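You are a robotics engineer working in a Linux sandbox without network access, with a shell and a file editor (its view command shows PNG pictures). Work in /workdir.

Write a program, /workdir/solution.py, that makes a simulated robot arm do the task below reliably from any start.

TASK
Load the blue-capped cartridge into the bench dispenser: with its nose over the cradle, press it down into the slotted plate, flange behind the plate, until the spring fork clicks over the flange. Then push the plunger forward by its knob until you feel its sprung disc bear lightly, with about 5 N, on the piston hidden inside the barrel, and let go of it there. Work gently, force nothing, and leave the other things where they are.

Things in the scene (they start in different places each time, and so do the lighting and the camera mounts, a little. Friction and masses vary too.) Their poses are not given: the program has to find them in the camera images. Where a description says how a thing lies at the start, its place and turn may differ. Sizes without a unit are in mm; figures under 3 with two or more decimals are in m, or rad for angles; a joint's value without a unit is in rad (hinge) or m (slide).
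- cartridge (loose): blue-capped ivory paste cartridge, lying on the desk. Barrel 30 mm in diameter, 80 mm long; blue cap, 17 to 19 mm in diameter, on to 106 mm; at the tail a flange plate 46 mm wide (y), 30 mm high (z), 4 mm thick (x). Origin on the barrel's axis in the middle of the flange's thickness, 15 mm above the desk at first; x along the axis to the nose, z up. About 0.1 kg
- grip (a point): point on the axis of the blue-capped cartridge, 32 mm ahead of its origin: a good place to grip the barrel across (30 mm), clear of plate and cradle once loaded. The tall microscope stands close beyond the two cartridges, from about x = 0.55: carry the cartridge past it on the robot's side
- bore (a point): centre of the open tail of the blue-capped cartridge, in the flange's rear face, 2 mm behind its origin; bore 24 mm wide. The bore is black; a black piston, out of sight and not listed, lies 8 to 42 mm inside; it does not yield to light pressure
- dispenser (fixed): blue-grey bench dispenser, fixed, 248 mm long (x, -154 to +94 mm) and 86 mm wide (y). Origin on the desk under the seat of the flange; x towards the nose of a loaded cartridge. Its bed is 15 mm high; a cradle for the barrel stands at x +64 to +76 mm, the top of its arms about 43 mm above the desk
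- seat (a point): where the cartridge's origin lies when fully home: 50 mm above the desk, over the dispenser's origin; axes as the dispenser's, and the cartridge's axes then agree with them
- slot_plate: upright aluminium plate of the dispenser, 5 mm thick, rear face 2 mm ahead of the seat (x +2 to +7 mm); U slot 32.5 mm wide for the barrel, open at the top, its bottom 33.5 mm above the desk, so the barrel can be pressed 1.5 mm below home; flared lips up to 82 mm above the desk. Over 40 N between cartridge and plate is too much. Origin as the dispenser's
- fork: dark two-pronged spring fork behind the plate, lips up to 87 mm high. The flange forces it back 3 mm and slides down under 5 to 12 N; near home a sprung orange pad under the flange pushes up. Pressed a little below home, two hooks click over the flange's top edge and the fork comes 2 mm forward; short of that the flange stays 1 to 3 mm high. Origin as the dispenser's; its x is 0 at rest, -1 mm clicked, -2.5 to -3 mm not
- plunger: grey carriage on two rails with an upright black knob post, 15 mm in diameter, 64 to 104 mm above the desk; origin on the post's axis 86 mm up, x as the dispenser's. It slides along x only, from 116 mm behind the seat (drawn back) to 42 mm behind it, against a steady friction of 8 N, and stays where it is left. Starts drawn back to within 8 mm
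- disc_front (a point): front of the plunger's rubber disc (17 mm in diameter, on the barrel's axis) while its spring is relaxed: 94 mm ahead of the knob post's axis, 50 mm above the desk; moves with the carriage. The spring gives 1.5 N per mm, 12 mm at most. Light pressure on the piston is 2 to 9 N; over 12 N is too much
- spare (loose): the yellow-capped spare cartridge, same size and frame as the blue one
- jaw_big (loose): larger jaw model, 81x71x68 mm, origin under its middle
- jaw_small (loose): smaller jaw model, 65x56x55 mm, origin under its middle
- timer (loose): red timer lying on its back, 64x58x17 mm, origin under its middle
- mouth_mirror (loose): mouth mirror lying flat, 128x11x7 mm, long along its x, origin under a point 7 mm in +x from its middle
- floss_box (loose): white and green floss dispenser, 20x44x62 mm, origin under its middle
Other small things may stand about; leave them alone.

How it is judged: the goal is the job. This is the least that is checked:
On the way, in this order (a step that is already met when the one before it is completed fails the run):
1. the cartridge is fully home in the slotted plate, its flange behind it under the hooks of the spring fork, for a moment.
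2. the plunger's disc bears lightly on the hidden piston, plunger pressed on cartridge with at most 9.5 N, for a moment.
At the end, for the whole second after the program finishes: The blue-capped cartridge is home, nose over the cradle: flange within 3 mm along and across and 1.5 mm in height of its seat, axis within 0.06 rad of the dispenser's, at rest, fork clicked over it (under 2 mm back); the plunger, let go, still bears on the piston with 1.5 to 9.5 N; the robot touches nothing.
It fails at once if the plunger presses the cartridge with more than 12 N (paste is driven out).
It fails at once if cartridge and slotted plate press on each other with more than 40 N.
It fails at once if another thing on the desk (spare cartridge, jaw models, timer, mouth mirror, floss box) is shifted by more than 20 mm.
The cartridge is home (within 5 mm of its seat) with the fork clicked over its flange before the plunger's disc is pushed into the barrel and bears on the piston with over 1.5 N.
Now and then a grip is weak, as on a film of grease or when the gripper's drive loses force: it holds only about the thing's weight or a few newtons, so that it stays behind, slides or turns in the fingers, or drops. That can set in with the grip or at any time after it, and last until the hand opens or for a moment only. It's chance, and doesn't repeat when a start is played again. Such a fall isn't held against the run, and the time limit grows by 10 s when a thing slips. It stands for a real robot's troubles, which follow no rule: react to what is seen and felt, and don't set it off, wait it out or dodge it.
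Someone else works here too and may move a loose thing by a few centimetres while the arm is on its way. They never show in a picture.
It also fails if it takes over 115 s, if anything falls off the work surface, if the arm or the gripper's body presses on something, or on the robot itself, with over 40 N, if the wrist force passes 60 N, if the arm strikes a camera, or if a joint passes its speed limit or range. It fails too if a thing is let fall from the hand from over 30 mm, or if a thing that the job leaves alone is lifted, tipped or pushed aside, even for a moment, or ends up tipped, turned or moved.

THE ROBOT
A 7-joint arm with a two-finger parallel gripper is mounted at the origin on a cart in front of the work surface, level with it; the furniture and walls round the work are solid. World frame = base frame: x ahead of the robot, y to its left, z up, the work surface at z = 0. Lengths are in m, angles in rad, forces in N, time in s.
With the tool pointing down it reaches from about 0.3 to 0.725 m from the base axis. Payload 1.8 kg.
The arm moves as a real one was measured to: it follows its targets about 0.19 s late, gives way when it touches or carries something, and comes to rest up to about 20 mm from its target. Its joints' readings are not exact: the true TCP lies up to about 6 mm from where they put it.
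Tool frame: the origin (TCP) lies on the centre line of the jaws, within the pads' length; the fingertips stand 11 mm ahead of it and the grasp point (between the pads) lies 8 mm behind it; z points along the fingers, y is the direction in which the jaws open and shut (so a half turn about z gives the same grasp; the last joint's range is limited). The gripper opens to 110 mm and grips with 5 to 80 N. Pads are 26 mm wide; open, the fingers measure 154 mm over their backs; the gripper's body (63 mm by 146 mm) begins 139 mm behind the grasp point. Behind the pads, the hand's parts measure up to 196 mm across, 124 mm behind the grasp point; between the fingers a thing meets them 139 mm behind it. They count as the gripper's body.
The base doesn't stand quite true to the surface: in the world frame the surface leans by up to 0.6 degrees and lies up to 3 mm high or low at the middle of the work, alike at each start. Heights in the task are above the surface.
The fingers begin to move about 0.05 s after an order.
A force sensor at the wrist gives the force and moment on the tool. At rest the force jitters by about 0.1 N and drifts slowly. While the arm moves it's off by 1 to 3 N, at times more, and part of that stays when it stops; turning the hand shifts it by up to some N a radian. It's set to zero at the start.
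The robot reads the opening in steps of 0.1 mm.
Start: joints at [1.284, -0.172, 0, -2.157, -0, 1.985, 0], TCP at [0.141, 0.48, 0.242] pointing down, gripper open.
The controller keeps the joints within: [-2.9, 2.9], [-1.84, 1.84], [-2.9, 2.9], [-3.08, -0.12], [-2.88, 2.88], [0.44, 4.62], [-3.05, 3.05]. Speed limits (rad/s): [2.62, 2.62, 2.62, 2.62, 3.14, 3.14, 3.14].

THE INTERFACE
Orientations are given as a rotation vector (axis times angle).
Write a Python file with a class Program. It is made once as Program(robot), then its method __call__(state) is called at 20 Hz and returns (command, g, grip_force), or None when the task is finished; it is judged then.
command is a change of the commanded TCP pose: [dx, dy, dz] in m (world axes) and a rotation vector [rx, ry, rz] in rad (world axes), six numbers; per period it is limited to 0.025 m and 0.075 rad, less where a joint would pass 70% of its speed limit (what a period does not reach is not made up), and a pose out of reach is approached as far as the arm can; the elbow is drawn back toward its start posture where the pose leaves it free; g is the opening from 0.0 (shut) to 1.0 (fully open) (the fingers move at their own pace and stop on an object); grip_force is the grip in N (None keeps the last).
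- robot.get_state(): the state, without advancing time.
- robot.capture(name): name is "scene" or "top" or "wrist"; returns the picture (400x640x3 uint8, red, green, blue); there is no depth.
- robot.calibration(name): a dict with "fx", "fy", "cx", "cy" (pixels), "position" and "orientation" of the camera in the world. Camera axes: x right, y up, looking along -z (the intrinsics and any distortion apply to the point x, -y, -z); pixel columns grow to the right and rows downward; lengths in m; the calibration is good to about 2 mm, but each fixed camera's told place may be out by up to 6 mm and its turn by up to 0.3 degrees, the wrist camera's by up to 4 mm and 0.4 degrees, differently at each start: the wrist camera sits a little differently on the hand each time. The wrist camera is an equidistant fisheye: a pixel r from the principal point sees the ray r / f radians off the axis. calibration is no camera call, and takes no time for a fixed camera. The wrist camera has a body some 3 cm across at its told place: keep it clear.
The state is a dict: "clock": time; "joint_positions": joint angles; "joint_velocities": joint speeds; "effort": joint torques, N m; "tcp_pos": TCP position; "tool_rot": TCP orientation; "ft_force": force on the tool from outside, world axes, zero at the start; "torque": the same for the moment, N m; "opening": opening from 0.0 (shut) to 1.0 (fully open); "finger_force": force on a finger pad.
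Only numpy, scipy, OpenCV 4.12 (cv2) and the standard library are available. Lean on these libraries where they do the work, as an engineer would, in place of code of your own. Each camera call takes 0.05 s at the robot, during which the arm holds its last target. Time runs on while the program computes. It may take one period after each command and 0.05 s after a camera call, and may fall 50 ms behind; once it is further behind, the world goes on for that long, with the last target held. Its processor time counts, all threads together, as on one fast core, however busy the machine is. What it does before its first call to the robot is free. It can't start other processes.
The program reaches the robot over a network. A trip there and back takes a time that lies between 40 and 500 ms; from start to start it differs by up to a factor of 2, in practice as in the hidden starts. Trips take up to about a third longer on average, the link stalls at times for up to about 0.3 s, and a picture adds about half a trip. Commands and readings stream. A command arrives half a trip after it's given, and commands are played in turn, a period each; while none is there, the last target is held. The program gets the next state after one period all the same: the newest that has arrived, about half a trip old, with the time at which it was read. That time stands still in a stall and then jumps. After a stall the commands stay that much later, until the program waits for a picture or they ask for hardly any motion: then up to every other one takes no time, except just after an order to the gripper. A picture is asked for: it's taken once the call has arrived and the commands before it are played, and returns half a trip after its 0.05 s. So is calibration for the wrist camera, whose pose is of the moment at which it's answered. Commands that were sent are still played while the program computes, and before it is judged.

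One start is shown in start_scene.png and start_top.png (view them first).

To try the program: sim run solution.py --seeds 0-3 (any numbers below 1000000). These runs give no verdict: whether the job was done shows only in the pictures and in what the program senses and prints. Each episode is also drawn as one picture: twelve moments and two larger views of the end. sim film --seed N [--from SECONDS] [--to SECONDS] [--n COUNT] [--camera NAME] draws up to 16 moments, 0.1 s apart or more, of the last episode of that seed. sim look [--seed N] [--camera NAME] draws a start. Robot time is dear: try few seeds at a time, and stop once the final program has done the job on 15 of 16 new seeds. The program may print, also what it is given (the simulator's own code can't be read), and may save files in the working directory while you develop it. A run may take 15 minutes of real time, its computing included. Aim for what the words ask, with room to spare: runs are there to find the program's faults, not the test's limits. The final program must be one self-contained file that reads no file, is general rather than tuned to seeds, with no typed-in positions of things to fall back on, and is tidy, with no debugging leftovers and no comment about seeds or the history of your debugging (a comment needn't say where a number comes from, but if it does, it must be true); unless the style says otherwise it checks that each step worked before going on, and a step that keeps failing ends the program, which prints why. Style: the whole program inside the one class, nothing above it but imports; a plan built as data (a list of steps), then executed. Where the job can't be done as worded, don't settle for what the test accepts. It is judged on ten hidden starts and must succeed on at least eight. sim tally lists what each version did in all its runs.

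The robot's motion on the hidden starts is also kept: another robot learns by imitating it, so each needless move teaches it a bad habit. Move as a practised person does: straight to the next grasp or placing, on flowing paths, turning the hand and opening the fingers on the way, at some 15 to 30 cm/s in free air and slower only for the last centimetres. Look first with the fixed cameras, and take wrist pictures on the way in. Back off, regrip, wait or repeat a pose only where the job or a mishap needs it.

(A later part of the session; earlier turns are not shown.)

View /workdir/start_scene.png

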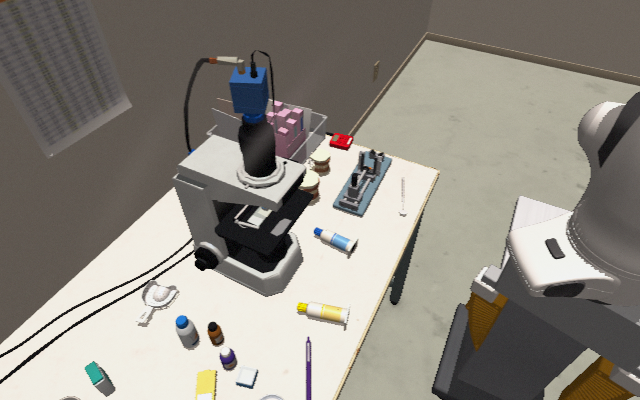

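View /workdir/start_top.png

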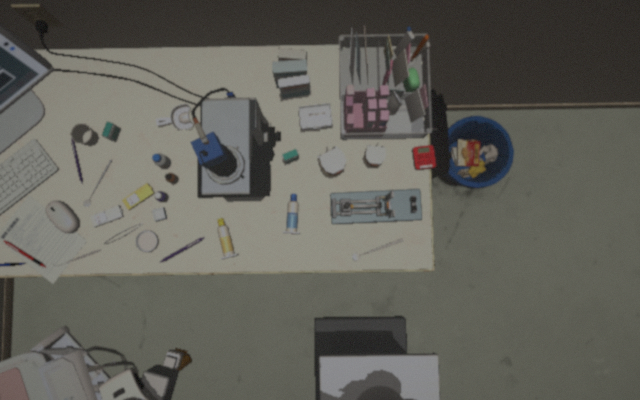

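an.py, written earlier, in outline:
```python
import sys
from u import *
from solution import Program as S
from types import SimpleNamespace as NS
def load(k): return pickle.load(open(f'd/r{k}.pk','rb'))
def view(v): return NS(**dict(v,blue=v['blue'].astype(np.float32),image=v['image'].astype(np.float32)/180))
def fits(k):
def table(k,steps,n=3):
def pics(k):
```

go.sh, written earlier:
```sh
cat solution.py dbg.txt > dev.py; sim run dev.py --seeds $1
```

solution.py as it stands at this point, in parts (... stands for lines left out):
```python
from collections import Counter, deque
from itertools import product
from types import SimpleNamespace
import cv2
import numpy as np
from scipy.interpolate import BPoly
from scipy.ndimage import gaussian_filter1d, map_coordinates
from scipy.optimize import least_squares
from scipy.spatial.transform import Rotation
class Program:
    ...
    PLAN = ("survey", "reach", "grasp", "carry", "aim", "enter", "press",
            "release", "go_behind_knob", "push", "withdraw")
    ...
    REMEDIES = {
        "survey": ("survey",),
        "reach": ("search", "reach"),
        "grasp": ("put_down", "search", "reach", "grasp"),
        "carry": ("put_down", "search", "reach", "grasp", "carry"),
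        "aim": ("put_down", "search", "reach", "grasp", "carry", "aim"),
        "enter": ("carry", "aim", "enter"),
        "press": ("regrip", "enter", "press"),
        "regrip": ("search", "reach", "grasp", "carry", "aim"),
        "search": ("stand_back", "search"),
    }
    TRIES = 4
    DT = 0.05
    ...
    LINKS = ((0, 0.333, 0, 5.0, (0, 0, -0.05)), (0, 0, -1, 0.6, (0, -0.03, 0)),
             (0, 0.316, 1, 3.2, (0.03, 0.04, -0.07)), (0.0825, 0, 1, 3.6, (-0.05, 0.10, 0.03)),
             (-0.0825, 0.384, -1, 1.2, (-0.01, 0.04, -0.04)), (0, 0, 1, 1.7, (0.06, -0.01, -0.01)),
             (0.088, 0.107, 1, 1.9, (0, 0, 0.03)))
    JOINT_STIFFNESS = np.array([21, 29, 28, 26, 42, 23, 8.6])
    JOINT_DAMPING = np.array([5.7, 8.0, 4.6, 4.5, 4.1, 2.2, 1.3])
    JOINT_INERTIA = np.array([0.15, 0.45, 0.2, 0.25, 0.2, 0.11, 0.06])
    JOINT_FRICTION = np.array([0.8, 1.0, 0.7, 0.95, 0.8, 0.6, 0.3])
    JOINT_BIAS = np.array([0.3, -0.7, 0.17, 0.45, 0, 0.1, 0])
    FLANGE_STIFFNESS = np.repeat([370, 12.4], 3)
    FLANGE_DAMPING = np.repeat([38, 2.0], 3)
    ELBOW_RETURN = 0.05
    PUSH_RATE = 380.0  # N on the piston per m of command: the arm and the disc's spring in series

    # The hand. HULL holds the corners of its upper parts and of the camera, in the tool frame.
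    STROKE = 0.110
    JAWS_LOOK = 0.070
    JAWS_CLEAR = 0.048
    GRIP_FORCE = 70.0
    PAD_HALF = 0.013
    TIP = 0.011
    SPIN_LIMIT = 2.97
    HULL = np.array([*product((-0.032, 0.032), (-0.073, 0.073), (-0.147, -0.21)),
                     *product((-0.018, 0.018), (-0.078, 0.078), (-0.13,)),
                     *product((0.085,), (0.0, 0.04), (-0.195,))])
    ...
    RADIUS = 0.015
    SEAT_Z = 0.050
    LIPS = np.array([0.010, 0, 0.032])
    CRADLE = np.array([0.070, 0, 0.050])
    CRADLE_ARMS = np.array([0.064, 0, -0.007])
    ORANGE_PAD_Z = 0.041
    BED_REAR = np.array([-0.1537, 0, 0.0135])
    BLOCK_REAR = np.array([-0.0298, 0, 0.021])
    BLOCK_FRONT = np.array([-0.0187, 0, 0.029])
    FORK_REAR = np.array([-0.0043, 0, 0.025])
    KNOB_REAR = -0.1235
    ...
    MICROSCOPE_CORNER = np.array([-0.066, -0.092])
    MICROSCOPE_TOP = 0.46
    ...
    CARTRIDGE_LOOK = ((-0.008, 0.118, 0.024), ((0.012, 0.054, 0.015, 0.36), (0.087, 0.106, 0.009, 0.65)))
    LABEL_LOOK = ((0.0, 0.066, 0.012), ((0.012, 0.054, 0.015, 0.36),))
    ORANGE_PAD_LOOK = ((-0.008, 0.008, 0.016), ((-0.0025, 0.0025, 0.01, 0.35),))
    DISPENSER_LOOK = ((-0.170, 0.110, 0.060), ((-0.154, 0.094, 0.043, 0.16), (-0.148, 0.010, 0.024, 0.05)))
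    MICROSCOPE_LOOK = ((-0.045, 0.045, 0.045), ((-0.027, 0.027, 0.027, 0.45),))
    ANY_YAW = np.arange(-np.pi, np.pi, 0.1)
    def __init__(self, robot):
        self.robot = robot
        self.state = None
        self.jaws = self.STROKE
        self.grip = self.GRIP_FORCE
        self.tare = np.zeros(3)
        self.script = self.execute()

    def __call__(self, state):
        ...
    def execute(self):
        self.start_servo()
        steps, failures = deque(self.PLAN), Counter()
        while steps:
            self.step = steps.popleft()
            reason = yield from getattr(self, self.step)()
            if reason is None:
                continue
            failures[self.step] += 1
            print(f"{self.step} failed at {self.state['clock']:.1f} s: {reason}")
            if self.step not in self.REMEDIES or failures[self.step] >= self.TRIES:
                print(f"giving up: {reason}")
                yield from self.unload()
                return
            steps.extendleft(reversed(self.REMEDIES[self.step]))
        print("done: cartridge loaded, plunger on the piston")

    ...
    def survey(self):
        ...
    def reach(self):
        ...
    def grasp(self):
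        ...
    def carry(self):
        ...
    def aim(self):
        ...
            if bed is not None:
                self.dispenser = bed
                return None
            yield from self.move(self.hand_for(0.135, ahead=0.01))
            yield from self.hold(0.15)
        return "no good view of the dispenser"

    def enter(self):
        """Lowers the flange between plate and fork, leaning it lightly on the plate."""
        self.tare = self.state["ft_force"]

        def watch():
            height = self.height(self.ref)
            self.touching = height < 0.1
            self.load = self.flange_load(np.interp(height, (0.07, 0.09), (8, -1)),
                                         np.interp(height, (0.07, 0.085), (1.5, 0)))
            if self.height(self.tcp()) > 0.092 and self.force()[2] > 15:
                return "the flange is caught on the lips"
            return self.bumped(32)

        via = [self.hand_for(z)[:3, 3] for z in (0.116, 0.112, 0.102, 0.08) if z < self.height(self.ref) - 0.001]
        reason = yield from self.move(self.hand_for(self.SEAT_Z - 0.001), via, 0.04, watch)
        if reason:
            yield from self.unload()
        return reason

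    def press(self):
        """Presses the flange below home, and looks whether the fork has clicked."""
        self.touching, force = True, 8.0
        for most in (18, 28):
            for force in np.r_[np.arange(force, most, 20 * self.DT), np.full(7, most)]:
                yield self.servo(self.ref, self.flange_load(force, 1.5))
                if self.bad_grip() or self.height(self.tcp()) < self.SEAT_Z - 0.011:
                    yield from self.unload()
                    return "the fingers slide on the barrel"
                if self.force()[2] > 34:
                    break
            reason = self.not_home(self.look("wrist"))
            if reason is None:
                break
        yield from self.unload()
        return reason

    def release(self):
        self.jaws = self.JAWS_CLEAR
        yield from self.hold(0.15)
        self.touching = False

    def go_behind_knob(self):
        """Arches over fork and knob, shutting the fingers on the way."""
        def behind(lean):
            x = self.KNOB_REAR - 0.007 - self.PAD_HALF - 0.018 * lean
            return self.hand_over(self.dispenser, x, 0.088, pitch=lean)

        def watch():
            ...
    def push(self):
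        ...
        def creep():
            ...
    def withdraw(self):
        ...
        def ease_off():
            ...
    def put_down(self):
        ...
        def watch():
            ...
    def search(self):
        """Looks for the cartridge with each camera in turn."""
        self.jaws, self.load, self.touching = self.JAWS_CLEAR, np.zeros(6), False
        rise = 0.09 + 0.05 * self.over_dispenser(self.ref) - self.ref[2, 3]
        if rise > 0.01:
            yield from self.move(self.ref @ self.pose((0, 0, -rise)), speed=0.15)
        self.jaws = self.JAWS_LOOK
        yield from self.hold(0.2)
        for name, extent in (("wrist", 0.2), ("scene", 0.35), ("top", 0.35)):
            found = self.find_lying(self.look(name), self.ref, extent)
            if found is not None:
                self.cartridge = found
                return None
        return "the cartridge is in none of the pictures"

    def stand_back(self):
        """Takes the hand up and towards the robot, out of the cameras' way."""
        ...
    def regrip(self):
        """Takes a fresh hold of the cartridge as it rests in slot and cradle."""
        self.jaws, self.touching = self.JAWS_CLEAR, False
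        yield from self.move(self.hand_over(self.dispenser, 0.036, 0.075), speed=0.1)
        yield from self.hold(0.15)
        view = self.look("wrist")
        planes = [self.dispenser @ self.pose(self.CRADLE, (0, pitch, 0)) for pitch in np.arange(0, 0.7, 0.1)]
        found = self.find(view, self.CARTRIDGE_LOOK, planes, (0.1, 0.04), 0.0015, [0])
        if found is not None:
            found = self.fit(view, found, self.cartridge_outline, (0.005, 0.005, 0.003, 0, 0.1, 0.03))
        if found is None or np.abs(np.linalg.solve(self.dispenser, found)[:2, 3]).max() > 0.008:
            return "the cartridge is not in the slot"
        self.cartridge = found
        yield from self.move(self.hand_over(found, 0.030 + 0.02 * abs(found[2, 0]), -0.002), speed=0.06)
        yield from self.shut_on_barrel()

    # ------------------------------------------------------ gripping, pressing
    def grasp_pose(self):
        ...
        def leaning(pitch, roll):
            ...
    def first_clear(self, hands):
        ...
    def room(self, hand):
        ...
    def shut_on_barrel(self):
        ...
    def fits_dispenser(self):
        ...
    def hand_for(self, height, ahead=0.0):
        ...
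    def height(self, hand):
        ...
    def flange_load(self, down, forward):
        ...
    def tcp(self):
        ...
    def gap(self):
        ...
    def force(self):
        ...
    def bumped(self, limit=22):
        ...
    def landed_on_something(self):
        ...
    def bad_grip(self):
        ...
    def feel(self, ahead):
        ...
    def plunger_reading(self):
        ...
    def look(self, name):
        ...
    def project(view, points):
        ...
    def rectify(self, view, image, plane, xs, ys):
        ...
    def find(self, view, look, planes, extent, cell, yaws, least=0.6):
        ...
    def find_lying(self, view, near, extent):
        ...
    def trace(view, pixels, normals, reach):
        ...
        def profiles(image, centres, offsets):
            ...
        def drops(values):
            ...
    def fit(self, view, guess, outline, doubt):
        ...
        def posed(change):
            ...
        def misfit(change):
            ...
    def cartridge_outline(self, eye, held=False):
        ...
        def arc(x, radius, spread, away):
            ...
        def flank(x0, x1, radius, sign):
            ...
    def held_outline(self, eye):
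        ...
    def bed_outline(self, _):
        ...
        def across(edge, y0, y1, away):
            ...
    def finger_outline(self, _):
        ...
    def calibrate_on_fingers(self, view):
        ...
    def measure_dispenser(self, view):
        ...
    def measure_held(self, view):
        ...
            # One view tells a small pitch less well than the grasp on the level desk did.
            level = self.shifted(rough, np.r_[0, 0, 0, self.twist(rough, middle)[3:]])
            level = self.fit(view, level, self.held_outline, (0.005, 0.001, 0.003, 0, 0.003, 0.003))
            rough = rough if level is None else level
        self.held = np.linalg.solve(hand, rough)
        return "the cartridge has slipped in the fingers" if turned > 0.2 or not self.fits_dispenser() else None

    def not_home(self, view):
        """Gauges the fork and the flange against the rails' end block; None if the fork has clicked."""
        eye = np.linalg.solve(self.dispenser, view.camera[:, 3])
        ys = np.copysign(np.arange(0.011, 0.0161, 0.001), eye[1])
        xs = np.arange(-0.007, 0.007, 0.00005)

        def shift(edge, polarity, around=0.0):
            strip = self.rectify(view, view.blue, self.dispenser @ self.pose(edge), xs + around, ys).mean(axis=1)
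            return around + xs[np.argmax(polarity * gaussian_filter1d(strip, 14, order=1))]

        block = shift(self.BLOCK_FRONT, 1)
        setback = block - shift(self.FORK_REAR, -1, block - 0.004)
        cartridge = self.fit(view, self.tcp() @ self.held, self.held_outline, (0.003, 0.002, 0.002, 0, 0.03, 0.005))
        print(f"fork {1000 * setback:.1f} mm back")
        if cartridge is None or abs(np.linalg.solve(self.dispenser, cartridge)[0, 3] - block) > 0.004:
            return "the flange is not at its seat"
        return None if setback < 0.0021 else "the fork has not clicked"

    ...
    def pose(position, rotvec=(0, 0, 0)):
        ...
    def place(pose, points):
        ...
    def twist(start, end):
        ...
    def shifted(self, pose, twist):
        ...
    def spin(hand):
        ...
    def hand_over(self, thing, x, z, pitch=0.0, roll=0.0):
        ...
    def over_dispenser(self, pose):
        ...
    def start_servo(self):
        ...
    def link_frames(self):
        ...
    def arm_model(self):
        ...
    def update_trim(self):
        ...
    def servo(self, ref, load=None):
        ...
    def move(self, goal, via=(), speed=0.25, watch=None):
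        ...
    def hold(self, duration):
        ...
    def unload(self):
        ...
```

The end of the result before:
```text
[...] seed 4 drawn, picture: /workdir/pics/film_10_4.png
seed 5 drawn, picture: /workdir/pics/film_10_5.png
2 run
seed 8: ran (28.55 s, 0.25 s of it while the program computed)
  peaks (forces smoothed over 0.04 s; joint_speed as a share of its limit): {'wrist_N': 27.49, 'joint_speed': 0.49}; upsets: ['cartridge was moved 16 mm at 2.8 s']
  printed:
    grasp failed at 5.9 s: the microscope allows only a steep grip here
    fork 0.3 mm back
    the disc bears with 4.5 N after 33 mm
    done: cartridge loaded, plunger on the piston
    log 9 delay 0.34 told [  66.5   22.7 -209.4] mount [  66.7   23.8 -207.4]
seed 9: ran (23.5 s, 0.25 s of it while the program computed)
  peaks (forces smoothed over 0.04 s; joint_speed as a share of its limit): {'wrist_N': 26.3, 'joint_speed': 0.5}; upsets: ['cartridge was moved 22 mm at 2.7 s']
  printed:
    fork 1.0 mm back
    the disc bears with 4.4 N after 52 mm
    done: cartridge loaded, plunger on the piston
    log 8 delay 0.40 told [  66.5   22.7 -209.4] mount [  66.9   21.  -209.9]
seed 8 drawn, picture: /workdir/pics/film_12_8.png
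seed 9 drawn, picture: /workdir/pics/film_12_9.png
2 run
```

```bash
cd /workdir; python3 -c "
from an import *
fits(7);table(7,['enter','press','regrip'],4);sheet([cv2.resize(p,None,fx=.8,fy=.8) for p in pics(7)],5)"
```

View /workdir/m.png

```text
  0 survey find [485.4 248.7  15. ] [ 0.     0.    -0.742] 0.9
  0 survey find [517.9 -16.   15. ] [ 0.     0.    -1.742] 0.69
  0 survey find [622.  362.6 460. ] [0.  0.  0.3] 0.88
  0 survey find [521.8 -15.6  15. ] [ 0.     0.    -1.682] 0.73
  1 reach finger_outline [ 3.7  1.4 -1. ] [0. 0. 0.] 1.0
  1 reach find [491.9 245.9  15. ] [ 0.     0.    -0.742] 0.91
  1 reach cartridge_outline [488.7 244.5  11. ] [ 0.     0.    -0.697] 1.0
  2 aim find [516.9 -26.1 120.1] [ 0.007  0.001 -1.684] 0.78
  2 aim held_outline [519.8 -20.8 120.5] [ 0.007 -0.005 -1.691] 0.94
  2 aim held_outline [519.8 -20.6 121.2] [ 0.007  0.001 -1.69 ] 0.94
  2 aim find [526.6 -18.1  41. ] [ 0.     0.    -1.682] 0.93
  2 aim bed_outline [528.2 -18.3  -5.1] [ 0.     0.    -1.686] 1.0
  3 press held_outline [525.7 -16.2  51.5] [-0.001  0.058 -1.688] 0.73
  4 press held_outline [524.2 -16.8  48.3] [-0.002  0.024 -1.679] 0.75
  5 regrip find [523.4 -25.8  44.9] [ 0.     0.    -1.686] 0.88
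  5 regrip cartridge_outline [525.1 -19.1  46.7] [ 0.    -0.014 -1.69 ] 1.0
  6 regrip find [523.4 -25.8  44.9] [ 0.     0.    -1.686] 0.88
  6 regrip cartridge_outline [525.4 -20.2  46.6] [ 0.    -0.017 -1.688] 0.97
  7 press held_outline [524.2 -19.1  46.5] [-0.001 -0.013 -1.684] 0.86
 136  8.53 enter ref    3.2   -7.1  125.8 | is    3.6   -8.1  126.3 | e  -0.2   0.7  -0.0  -7  -1   0 | F  -0.1  -0.0  -0.0 | ld 1 gap 26.6 ff 70
 140  8.73 enter ref    2.2   -4.9  122.6 | is    3.5   -8.1  126.3 | e  -0.2   0.7  -0.0  -7  -1  -0 | F  -0.0   0.1  -0.1 | ld 1 gap 26.6 ff 70
 144  8.93 enter ref    0.9   -1.9  116.1 | is    3.0   -7.6  125.4 | e   0.0   0.9  -0.0  -5  -1  -1 | F   0.3  -0.1   0.4 | ld 1 gap 26.6 ff 70
 148  9.13 enter ref    0.2   -0.5  108.4 | is    1.5   -4.7  121.1 | e   0.3   0.5   0.2  -3  -1  -1 | F  -0.6   0.0   0.6 | ld 1 gap 26.6 ff 70
 152  9.33 enter ref    0.1   -0.1  100.5 | is    0.1   -1.8  113.8 | e   0.6   0.4   0.5  -1  -1  -2 | F  -0.2   0.5   0.6 | ld 1 gap 26.1 ff 29
 156  9.53 enter ref    0.0   -0.0   92.5 | is   -0.4   -0.3  106.5 | e   0.6  -0.1  -0.1  -0  -1  -1 | F   0.6   0.0  -0.1 | ld 1 gap 24.3 ff 70
 160  9.72 enter ref    0.0    0.0   84.6 | is   -0.3    0.2   99.0 | e   0.3  -0.3  -0.5  -1  -1  -1 | F   1.0   0.8   0.9 | ld 1 gap 24.3 ff 70
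 164  9.93 enter ref    0.0    0.0   76.7 | is    2.3    0.3   91.4 | e  -2.3  -0.2  -0.8  -3  -0   1 | F   1.7   0.1   0.8 | ld 4 gap 24.3 ff 70
 168 10.13 enter ref    0.0    0.0   68.8 | is    2.8    0.5   86.0 | e  -2.9  -0.3  -1.3  -4  -2   3 | F   1.4  -1.9   8.0 | ld 8 gap 24.3 ff 70
 172 10.33 enter ref    0.0    0.0   60.9 | is    2.4   -0.4   82.7 | e  -2.4   0.7   0.1  -5  -5   6 | F  -0.5  -1.6  10.6 | ld 8 gap 24.3 ff 70
 176 10.53 enter ref    0.0    0.0   53.6 | is   -1.0   -3.5   66.9 | e   1.0   3.7   0.2   4  -7   7 | F  -2.6   0.9   6.4 | ld 8 gap 24.3 ff 70
 180 10.72 enter ref    0.0    0.0   49.6 | is   -1.7   -2.9   57.9 | e   1.6   3.0   1.1   5  -4   2 | F  -2.2  -3.9  17.2 | ld 8 gap 24.3 ff 70
 184 10.93 enter ref    0.0    0.0   49.0 | is   -1.7   -3.0   57.8 | e   1.6   3.0  -0.7   5  -5   1 | F  -1.8  -5.0  19.4 | ld 8 gap 24.3 ff 70
 188 11.13 press ref    0.0    0.0   49.0 | is   -1.7   -3.0   57.7 | e   1.7   3.0  -0.6   4  -5   1 | F  -1.9  -5.6  21.0 | ld 11 gap 24.3 ff 70
 192 11.33 press ref    0.0    0.0   49.0 | is   -1.7   -2.9   57.6 | e   1.7   3.0  -0.5   4  -5   1 | F  -1.8  -5.5  21.3 | ld 15 gap 24.3 ff 70
 196 11.53 press ref    0.0    0.0   49.0 | is   -1.8   -3.1   57.2 | e   1.8   3.2  -8.1   3  -5   1 | F  -2.0  -4.3  23.2 | ld 18 gap 24.3 ff 70
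 200 11.73 press ref    0.0    0.0   49.0 | is   -1.9   -3.3   56.9 | e   1.8   3.3  -7.7   2  -5   1 | F  -2.0  -3.8  26.6 | ld 18 gap 24.3 ff 70
 204 12.29 press ref    0.0    0.0   49.0 | is   -1.9   -3.5   56.5 | e   1.9   3.5  -7.4   1  -4  -1 | F  -2.1  -4.0  27.7 | ld 20 gap 24.3 ff 70
 208 12.48 press ref    0.0    0.0   49.0 | is   -1.9   -3.5   56.5 | e   1.9   3.4  -7.4   1  -4  -1 | F  -2.2  -3.9  27.6 | ld 24 gap 24.3 ff 70
 212 12.69 press ref    0.0    0.0   49.0 | is   -2.0   -3.7   56.0 | e   2.0   3.6  -6.9   1  -3  -2 | F  -2.2  -3.4  30.3 | ld 28 gap 24.3 ff 70
 216 13.25 press ref    0.0    0.0   49.0 | is   -0.8   -3.9   53.4 | e   0.8   3.8  -4.5   2   1  -5 | F  -2.0  -5.1  40.6 | ld 25 gap 24.3 ff 70
 220 13.46 press ref    0.0    0.0   49.0 | is   -0.8   -3.9   53.4 | e   0.8   3.8  -4.5   2   1  -5 | F  -1.8  -4.8  40.7 | ld 11 gap 24.3 ff 70
 224 13.66 regri ref   30.8   -0.4   55.6 | is   29.9   -3.9   60.5 | e   0.8   3.4  -4.9   1   1  -5 | F  -1.2  -4.1  32.0 | ld 0 gap 24.3 ff 70
 228 13.86 regri ref   32.3   -0.3   61.2 | is   30.0   -3.2   61.9 | e   1.6   2.9  -3.0 -33   0  -3 | F  -0.3  -3.9  16.0 | ld 0 gap 24.3 ff 70
 232 14.05 regri ref   35.1   -0.1   71.7 | is   30.1   -3.4   60.3 | e   1.6   3.0  -1.5 -31   0  -2 | F   0.4  -0.5   0.1 | ld 0 gap 45.5 ff 0
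 236 14.26 regri ref   36.0    0.0   75.0 | is   32.8   -1.7   61.8 | e  -0.5   1.4  -0.6  24   4   1 | F  -0.2   0.8  -0.0 | ld 0 gap 47.9 ff 0
 240 14.82 regri ref   36.0   -0.0   74.9 | is   35.2    0.2   70.5 | e   0.8  -0.2   4.5   1   1   1 | F   0.2   0.6   1.3 | ld 0 gap 48.1 ff 0
 244 15.02 regri ref   35.1   -0.6   69.9 | is   35.2    0.2   70.5 | e   0.3  -0.5   1.6   1  -1   0 | F   0.2   0.4   1.6 | ld 0 gap 48.1 ff 0
 248 15.22 regri ref   33.0   -2.2   58.1 | is   35.2    0.2   70.5 | e  -0.1  -0.8  -0.6   1  -3  -0 | F   0.5   0.3   1.6 | ld 0 gap 48.1 ff 0
 252 15.43 regri ref   31.6   -3.1   50.7 | is   33.6    0.2   65.8 | e   1.0  -1.2   1.4  -2  -3   0 | F   0.2   1.4   1.4 | ld 0 gap 48.1 ff 0
 256 15.62 regri ref   31.5   -3.2   50.3 | is   31.0   -1.6   55.0 | e   1.5  -0.9   0.3   1  -3   1 | F   0.3   0.5   0.6 | ld 0 gap 48.1 ff 0
 260 15.82 regri ref   31.5   -3.2   50.3 | is   29.9   -2.0   49.8 | e   1.7  -1.2   0.6  -1  -2   2 | F  -0.0   1.0   0.6 | ld 0 gap 48.1 ff 0
 264 16.02 enter ref    1.0   -2.5   51.4 | is   -0.5   -1.8   51.0 | e   1.7  -1.2   0.9  -2  -1   2 | F   0.3  -0.7   1.3 | ld 8 gap 25.6 ff 68
 268 16.22 enter ref    0.4   -0.9   49.8 | is   -0.5   -1.8   51.0 | e   1.7  -1.2   0.9  -2  -1   1 | F   0.4  -0.6   1.6 | ld 8 gap 24.8 ff 52
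 272 16.43 enter ref    0.0   -0.0   49.0 | is   -0.0   -2.1   48.3 | e   0.7   0.5   2.1  -2   5   4 | F  -0.0   2.8   2.2 | ld 8 gap 27.5 ff 16
 276 16.62 press ref    0.0   -0.0   49.0 | is    3.3   -2.3   38.4 | e  -3.1   1.8  10.8   5   9   1 | F  -0.3   1.6   0.9 | ld 6 gap 27.3 ff 16
 280 16.82 press ref    0.0   -0.0   49.0 | is    3.7   -2.1   36.9 | e  -3.8   2.1  12.0   7   6   0 | F   0.3  -3.7   7.9 | ld 2 gap 27.3 ff 16
 284 17.02 regri ref   30.5   -0.0   47.8 | is   34.0   -2.1   35.1 | e  -3.7   2.1  11.9   7   5   0 | F   0.7  -4.1   7.8 | ld 0 gap 27.3 ff 16
 288 17.23 regri ref   32.7   -0.0   59.0 | is   33.8   -1.8   35.6 | e  -3.5   1.8  11.4   6   4  -0 | F   1.2  -4.5   3.6 | ld 0 gap 27.3 ff 16
 292 17.43 regri ref   35.5    0.0   72.7 | is   32.5   -0.4   37.6 | e  -2.2   0.4   9.5   2   1  -0 | F   0.6  -0.3  -0.3 | ld 0 gap 43.1 ff 0
 296 17.62 regri ref   36.0    0.0   75.0 | is   31.3    2.3   53.4 | e   0.6  -2.3   1.8  -4  -1  -1 | F   0.8  -0.2  -0.2 | ld 0 gap 47.9 ff 0
 300 18.28 regri ref   35.9   -0.0   74.6 | is   35.1    1.4   79.7 | e   0.9  -1.4  -4.7  -4  -2   1 | F   0.8   0.1  -0.2 | ld 0 gap 48.1 ff 0
 304 18.48 regri ref   34.9   -0.9   67.2 | is   35.1    1.4   79.7 | e   0.9  -1.4  -4.7  -4  -2   1 | F   0.8   0.3   0.1 | ld 0 gap 48.1 ff 0
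 308 18.68 regri ref   33.4   -2.1   55.3 | is   35.0    1.2   79.3 | e   1.0  -1.3  -4.8  -3  -3   1 | F   0.7  -0.0   0.7 | ld 0 gap 48.1 ff 0
 312 18.88 regri ref   32.7   -2.7   50.3 | is   33.4    0.0   67.5 | e   1.6  -0.9  -0.3  -4  -1   1 | F   0.3  -0.3   0.8 | ld 0 gap 48.1 ff 0
 316 19.07 regri ref   32.7   -2.7   50.2 | is   30.4   -2.8   52.7 | e   2.7   0.4   0.3  -1  -3   0 | F  -0.1  -0.2  -0.8 | ld 0 gap 48.1 ff 0
 320 19.28 enter ref    2.3   -2.6   51.7 | is   -0.6   -3.1   51.0 | e   2.9   0.4   0.7  -1  -3  -1 | F   0.0   0.0   0.0 | ld 0 gap 43.3 ff 0
 324 19.48 enter ref    1.6   -1.9   50.9 | is   -0.6   -2.7   51.1 | e   2.9   0.0   0.7  -3  -3  -1 | F   0.4   0.3   0.8 | ld 8 gap 24.3 ff 70
 328 19.68 enter ref    0.4   -0.5   49.5 | is   -0.6   -3.0   50.5 | e   2.8   0.4   1.2  -2  -2  -1 | F  -1.0   1.7   6.2 | ld 8 gap 24.3 ff 70
 332 19.88 enter ref    0.0    0.0   49.0 | is   -0.5   -2.7   50.0 | e   1.8   1.2   0.5  -1   2  -1 | F  -1.2  -2.0  10.5 | ld 8 gap 24.3 ff 70
 336 20.08 press ref    0.0    0.0   49.0 | is   -0.6   -2.7   50.2 | e   0.8   2.4  -1.0  -1   0  -0 | F  -0.9  -3.3  11.3 | ld 11 gap 24.3 ff 70
 340 20.27 press ref    0.0    0.0   49.0 | is   -0.6   -2.7   50.3 | e   0.6   2.7  -1.3  -1   1  -0 | F  -1.3  -3.4  11.4 | ld 15 gap 24.3 ff 70
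 344 20.48 press ref    0.0    0.0   49.0 | is   -0.6   -2.8   50.0 | e   0.6   2.8  -1.1  -0   1  -0 | F  -1.5  -3.2  15.6 | ld 18 gap 24.3 ff 70
 348 20.68 press ref    0.0    0.0   49.0 | is   -0.6   -3.0   49.7 | e   0.6   3.0  -0.7   0   1  -0 | F  -1.6  -2.7  19.2 | ld 18 gap 24.3 ff 70
 352 21.25 press ref    0.0    0.0   49.0 | is   -0.7   -3.0   49.4 | e   0.6   2.9  -0.4   1   1  -0 | F  -1.3  -3.7  22.3 | ld 11 gap 24.3 ff 70
 356 21.45 press ref    0.0    0.0   49.0 | is   -0.7   -2.9   49.4 | e   0.6   2.9  -0.4   1   1  -0 | F  -1.2  -3.7  22.2 | ld 2 gap 24.3 ff 70
```

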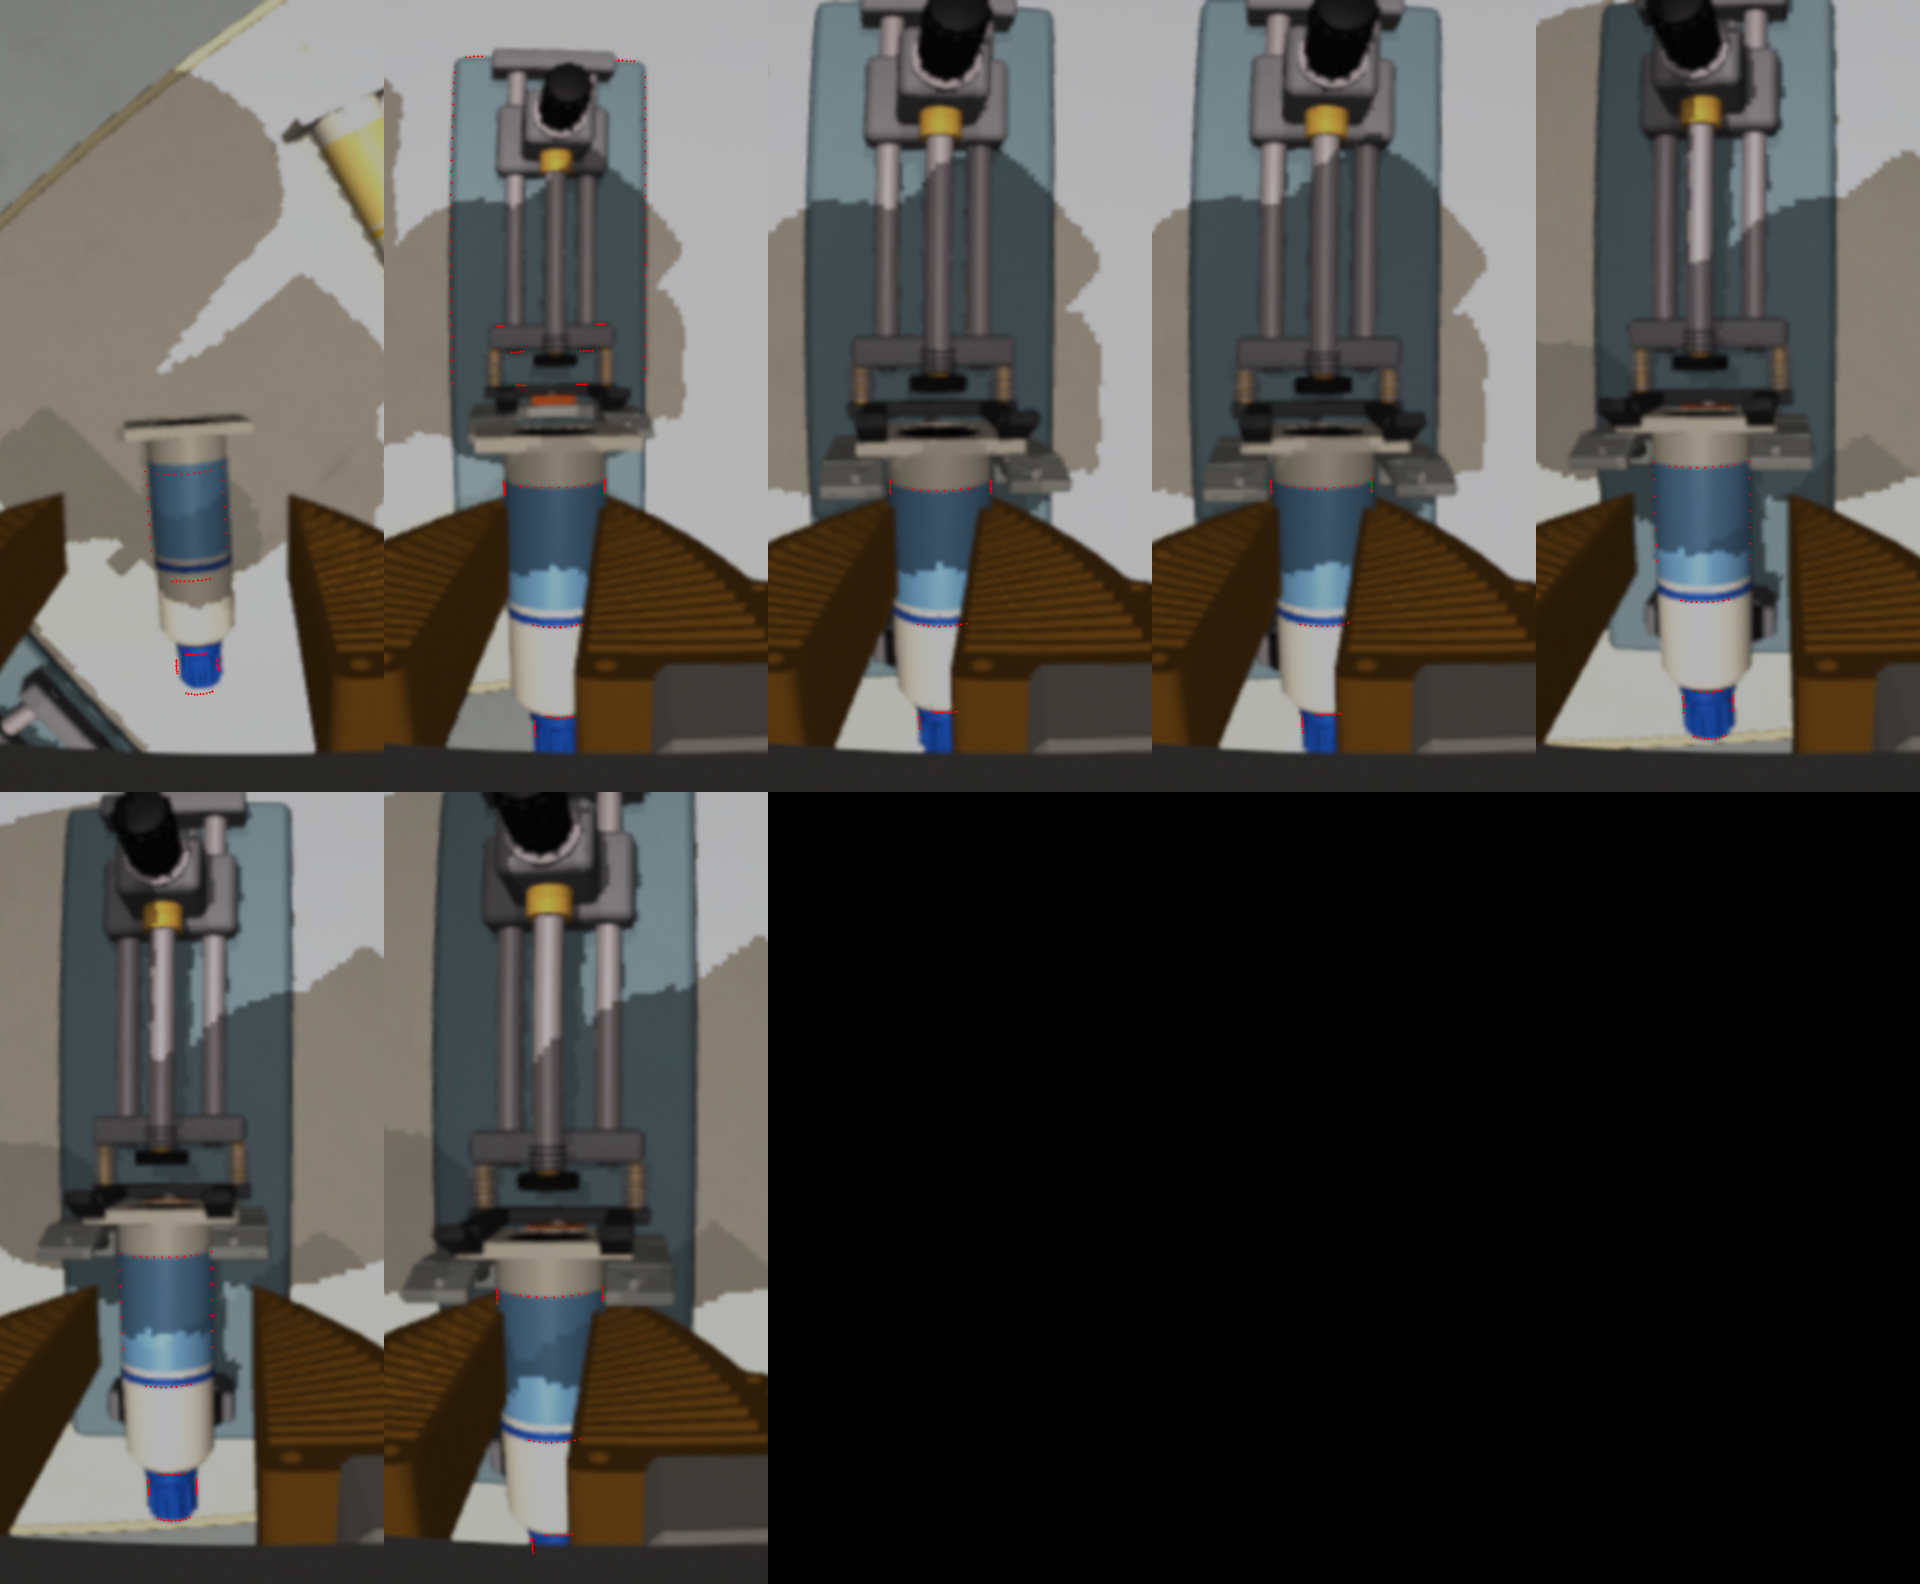

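```bash
cd /workdir; python3 - <<'E'
s=open('solution.py').read()
def rep(a,b):
    global s
    assert s.count(a)==1,(s.count(a),a); s=s.replace(a,b)
def between(a,b,new):
    global s
    i=s.index(a);j=s.index(b,i);s=s[:i]+new+s[j:]
between("    def enter(self)","    def release",'''    def enter(self):
        """Lowers the flange between plate and fork, leaning it lightly on the plate."""
        def watch():
            height = self.height(self.ref)
            self.touching = height < 0.1
            down = np.interp(height, (0.07, 0.09), (0 if self.bad_grip() else 7, -1))
            self.load = self.flange_load(down, np.interp(height, (0.07, 0.085), (1.5, 0)))
            if self.height(self.tcp()) > 0.092 and self.force()[2] > 15:
                return "the flange is caught on the lips"
            return self.bumped(30)

        if self.home:
            return None
        self.tare = self.state["ft_force"]
        via = [self.hand_for(z)[:3, 3] for z in (0.116, 0.112, 0.102, 0.08) if z < self.height(self.ref) - 0.001]
        reason = yield from self.move(self.hand_for(self.SEAT_Z + 0.001), via, 0.04, watch)
        if reason:
            yield from self.unload()
        return reason

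    def press(self):
        """Presses the flange below home, harder on later tries, and looks whether the fork has clicked."""
        if self.home:
            return None
        self.touching = True
        most = 28 if self.failures["press"] else 22
        for force in np.r_[np.arange(8, most, 20 * self.DT), np.full(8, most)]:
            # A hand that stands above its reference already presses by its own springiness.
            short = self.height(self.tcp()) - self.height(self.ref)
            yield self.servo(self.ref, self.flange_load(force - self.PRESS_RATE * np.clip(short, 0, 0.02), 1.5))
            if self.bad_grip() or short < -0.011:
                yield from self.unload()
                return "the fingers slide on the barrel"
            if self.force()[2] > most + 4:
                break
        view = self.look("wrist")
        cartridge = self.fit(view, self.tcp() @ self.held, self.held_outline, (0.003, 0.002, 0.003, 0, 0.05, 0.005))
        reason = self.not_home(view, cartridge)
        yield from self.unload()
        return reason

''')
rep('''    def not_home(self, view):''','''    def not_home(self, view, cartridge):''')
rep('''        cartridge = self.fit(view, self.tcp() @ self.held, self.held_outline, (0.003, 0.002, 0.002, 0, 0.03, 0.005))
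''','')
rep('''        self.cartridge = found
        yield from self.move(self.hand_over(found, 0.030 + 0.02 * abs(found[2, 0]), -0.002), speed=0.06)
        yield from self.shut_on_barrel()
''','''        self.cartridge = found
        self.home = self.not_home(view, found) is None
        if not self.home:
            yield from self.move(self.hand_over(found, 0.031 + 0.02 * abs(found[2, 0]), -0.002), speed=0.06)
            yield from self.shut_on_barrel()
''')
rep('''        """Takes a fresh hold of the cartridge as it rests in slot and cradle."""
        self.jaws, self.touching = self.JAWS_CLEAR, False
''','''        """Lets the cartridge rest in slot and cradle and, unless it is home, takes a fresh hold of it."""
        yield from self.release()
''')
rep("        self.tare = np.zeros(3)\n        self.script","        self.tare = np.zeros(3)\n        self.home = False\n        self.failures = Counter()\n        self.script")
rep("steps, failures = deque(self.PLAN), Counter()","steps = deque(self.PLAN)")
rep("            failures[self.step] += 1","            self.failures[self.step] += 1")
rep("or failures[self.step]","or self.failures[self.step]")
rep("    PUSH_RATE =","    PRESS_RATE = 620.0  # N downward per m of command\n    PUSH_RATE =")
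open('solution.py','w').write(s)
E
cat > sm.py <<'E'
from an import *
def summ(k):
    L,V,F=load(k);o=[]
    for i,l in enumerate(L):
        st=l['st'];D=l['disp']
        if D is None: continue
        H=s.pose(st['tcp_pos'],st['tool_rot']);f=D[:3,:3].T@(st['ft_force']-l['tare']);X=np.linalg.solve(D,H@(l['held'] if l['held'] is not None else np.eye(4)))
        o.append((l['step'],*X[:3,3]*1e3,*f,st['finger_force'],st['opening']*110,st['clock']))
    n=np.array([x[0] for x in o]);A=np.array([x[1:] for x in o]);r=f'{k:3d} '
    e=A[n=='enter'];p=A[n=='press'];g=A[(n=='grasp')]
    if len(e) and len(p):
        j=np.argmin(abs(e[:,2]-101));mid=e[e[:,2]>60]
        r+='grF %4.1f entry %5.1f %5.1f slideF %4.1f | bottom %5.1f %5.1f %5.1f F %5.1f %5.1f %5.1f gap %.1f'%(g[:,5].max(),*e[j,:2],mid[:,5].max(),*p[p[:,5].argmax(),:6],p[-1,7])
    q=[l for l in L if l['step']=='push']
    if q:
        D=q[0]['disp'];x=np.array([np.linalg.solve(D,np.r_[l['st']['tcp_pos'],1])[:3]*1e3 for l in q]);f=np.array([-l['st']['ft_force']@D[:3,0] for l in q]);f-=np.median(f[:12]);c=np.argmax(f>4)
        r+=' | knob %.1f y %.1f..%.1f base %.1f max %.1f T %.1f'%(x[c,0],x[c:,1].min(),x[c:,1].max(),np.median(f[(x[:,0]>x[c,0]+3)&(x[:,0]<x[c,0]+16)]),f.max(),len(q)/20)
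    print(r)
for k in range(int(sys.argv[1]),int(sys.argv[2])):summ(k)
E
python3 sm.py 6 10; sh go.sh 10-17; python3 sm.py 10 18
```

```text
  6 grF  1.7 entry  -1.1  -1.2 slideF 11.3 | bottom  -0.6  -2.7  54.3 F  -2.6  -2.0  27.1 gap 26.8 | knob -132.9 y 0.1..0.5 base 8.2 max 12.7 T 4.5
  7 grF  1.3 entry  -0.6   0.2 slideF 12.2 | bottom  -0.8  -3.9  53.4 F  -1.8  -4.8  40.7 gap 24.3 | knob -129.5 y 1.2..1.5 base 8.5 max 13.4 T 5.4
  8 grF  0.9 entry   0.8   0.3 slideF 10.7 | bottom   0.0  -2.4  54.4 F  -2.6  -2.9  26.8 gap 26.8 | knob -129.4 y 1.8..2.1 base 7.7 max 12.6 T 5.4
  9 grF  1.6 entry  -0.5   0.5 slideF  9.4 | bottom  -1.4  -2.4  55.2 F  -2.9  -3.5  27.9 gap 26.8 | knob -136.6 y 1.3..1.6 base 8.3 max 12.8 T 3.5
seed 10: ran (22.27 s, 0.32 s of it while the program computed)
  peaks (forces smoothed over 0.04 s; joint_speed as a share of its limit): {'wrist_N': 26.81, 'joint_speed': 0.53}
  printed:
    fork 0.9 mm back
    the disc bears with 4.5 N after 53 mm
    done: cartridge loaded, plunger on the piston
    log 10 delay 0.30 told [  66.5   22.7 -209.4] mount [  68.6   25.2 -210.1]
seed 11: ran (23.79 s, 0.73 s of it while the program computed)
  peaks (forces smoothed over 0.04 s; joint_speed as a share of its limit): {'wrist_N': 27.68, 'joint_speed': 0.43}
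  printed:
    fork 2.2 mm back
    press failed at 12.9 s: the fork has not clicked
    fork 1.1 mm back
    the disc bears with 4.6 N after 40 mm
    done: cartridge loaded, plunger on the piston
    log 13 delay 0.35 told [  66.5   22.7 -209.4] mount [  69.2   21.  -210.1]
seed 12: ran (22.7 s, 0.42 s of it while the program computed)
  peaks (forces smoothed over 0.04 s; joint_speed as a share of its limit): {'wrist_N': 27.17, 'joint_speed': 0.5}
  printed:
    fork 0.7 mm back
    the disc bears with 4.5 N after 38 mm
    done: cartridge loaded, plunger on the piston
    log 12 delay 0.45 told [  66.5   22.7 -209.4] mount [  64.9   23.  -205.3]
seed 13: ran (21.8 s, 0.32 s of it while the program computed)
  peaks (forces smoothed over 0.04 s; joint_speed as a share of its limit): {'wrist_N': 26.48, 'joint_speed': 0.46}; upsets: ['cartridge was moved 32 mm at 1.5 s']
  printed:
    fork 1.0 mm back
    the disc bears with 4.7 N after 41 mm
    done: cartridge loaded, plunger on the piston
    log 11 delay 0.30 told [  66.5   22.7 -209.4] mount [  66.5   20.4 -208. ]
seed 14: ran (23.26 s, 0.87 s of it while the program computed)
  peaks (forces smoothed over 0.04 s; joint_speed as a share of its limit): {'wrist_N': 26.67, 'joint_speed': 0.52}
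  printed:
    fork 1.2 mm back
    the disc bears with 4.8 N after 54 mm
    done: cartridge loaded, plunger on the piston
    log 14 delay 0.35 told [  66.5   22.7 -209.4] mount [  68.5   21.9 -209. ]
seed 15: ran (26.57 s, 0.81 s of it while the program computed)
  peaks (forces smoothed over 0.04 s; joint_speed as a share of its limit): {'wrist_N': 26.34, 'joint_speed': 0.34}
  printed:
    fork 2.5 mm back
    press failed at 13.3 s: the fork has not clicked
    fork 0.5 mm back
    the disc bears with 5.0 N after 64 mm
    done: cartridge loaded, plunger on the piston
    log 15 delay 0.40 told [  66.5   22.7 -209.4] mount [  66.8   26.5 -206.6]
seed 16: ran (25.11 s, 0.8 s of it while the program computed)
  peaks (forces smoothed over 0.04 s; joint_speed as a share of its limit): {'wrist_N': 27.08, 'joint_speed': 0.5}; upsets: ['cartridge was moved 20 mm at 2.3 s']
  printed:
    fork 1.0 mm back
    the disc bears with 4.5 N after 50 mm
    done: cartridge loaded, plunger on the piston
    log 16 delay 0.45 told [  66.5   22.7 -209.4] mount [  69.3   23.3 -207.6]
seed 17: ran (24.35 s, 0.56 s of it while the program computed)
  peaks (forces smoothed over 0.04 s; joint_speed as a share of its limit): {'wrist_N': 26.96, 'joint_speed': 0.47}
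  printed:
    fork 0.5 mm back
    the disc bears with 5.1 N after 62 mm
    done: cartridge loaded, plunger on the piston
    log 17 delay 0.41 told [  66.5   22.7 -209.4] mount [  64.1   23.1 -206.4]
seed 10 drawn, picture: /workdir/pics/film_20_10.png
seed 11 drawn, picture: /workdir/pics/film_20_11.png
seed 12 drawn, picture: /workdir/pics/film_20_12.png
seed 13 drawn, picture: /workdir/pics/film_20_13.png
seed 14 drawn, picture: /workdir/pics/film_20_14.png
seed 15 drawn, picture: /workdir/pics/film_20_15.png
seed 16 drawn, picture: /workdir/pics/film_20_16.png
seed 17 drawn, picture: /workdir/pics/film_20_17.png
8 run
 10 grF  0.6 entry  -0.4  -0.1 slideF  8.8 | bottom  -1.1  -2.0  54.4 F  -1.5  -1.5  27.6 gap 26.8 | knob -134.5 y 0.3..0.8 base 7.9 max 12.7 T 4.4
 11 grF  0.4 entry  -0.4  -1.4 slideF  8.9 | bottom   0.1  -2.9  53.4 F  -1.5  -1.7  27.2 gap 26.8 | knob -131.0 y 0.9..1.4 base 8.1 max 13.3 T 4.0
 12 grF  0.7 entry  -0.6  -0.3 slideF  9.8 | bottom  -1.0  -2.5  54.8 F  -1.2  -1.7  28.4 gap 26.8 | knob -138.8 y 0.8..1.3 base 7.9 max 12.4 T 4.2
 13 grF  0.9 entry  -0.8   0.1 slideF 10.7 | bottom  -0.5  -3.9  52.9 F  -2.1  -2.8  28.6 gap 26.6 | knob -137.5 y 0.4..0.7 base 8.0 max 12.8 T 3.9
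 14 grF  1.3 entry  -0.4   0.6 slideF 11.8 | bottom  -0.7  -2.0  53.6 F  -2.6  -2.1  26.8 gap 26.8 | knob -135.2 y 1.1..1.5 base 8.3 max 13.1 T 4.8
 15 grF  0.8 entry  -0.8   0.8 slideF  9.5 | bottom  -1.8  -3.3  54.7 F  -2.5  -1.7  27.4 gap 26.5 | knob -138.1 y 0.4..1.1 base 7.7 max 13.1 T 5.7
 16 grF  0.5 entry  -0.2   0.8 slideF 11.4 | bottom  -0.2  -2.4  54.6 F  -2.1  -2.5  28.2 gap 26.8 | knob -132.0 y 1.7..2.3 base 8.1 max 13.2 T 5.5
 17 grF  0.7 entry  -0.4  -0.0 slideF  9.6 | bottom  -0.3  -2.6  54.7 F  -1.6  -1.9  28.5 gap 26.8 | knob -134.4 y 0.6..1.4 base 8.5 max 13.8 T 5.8
```

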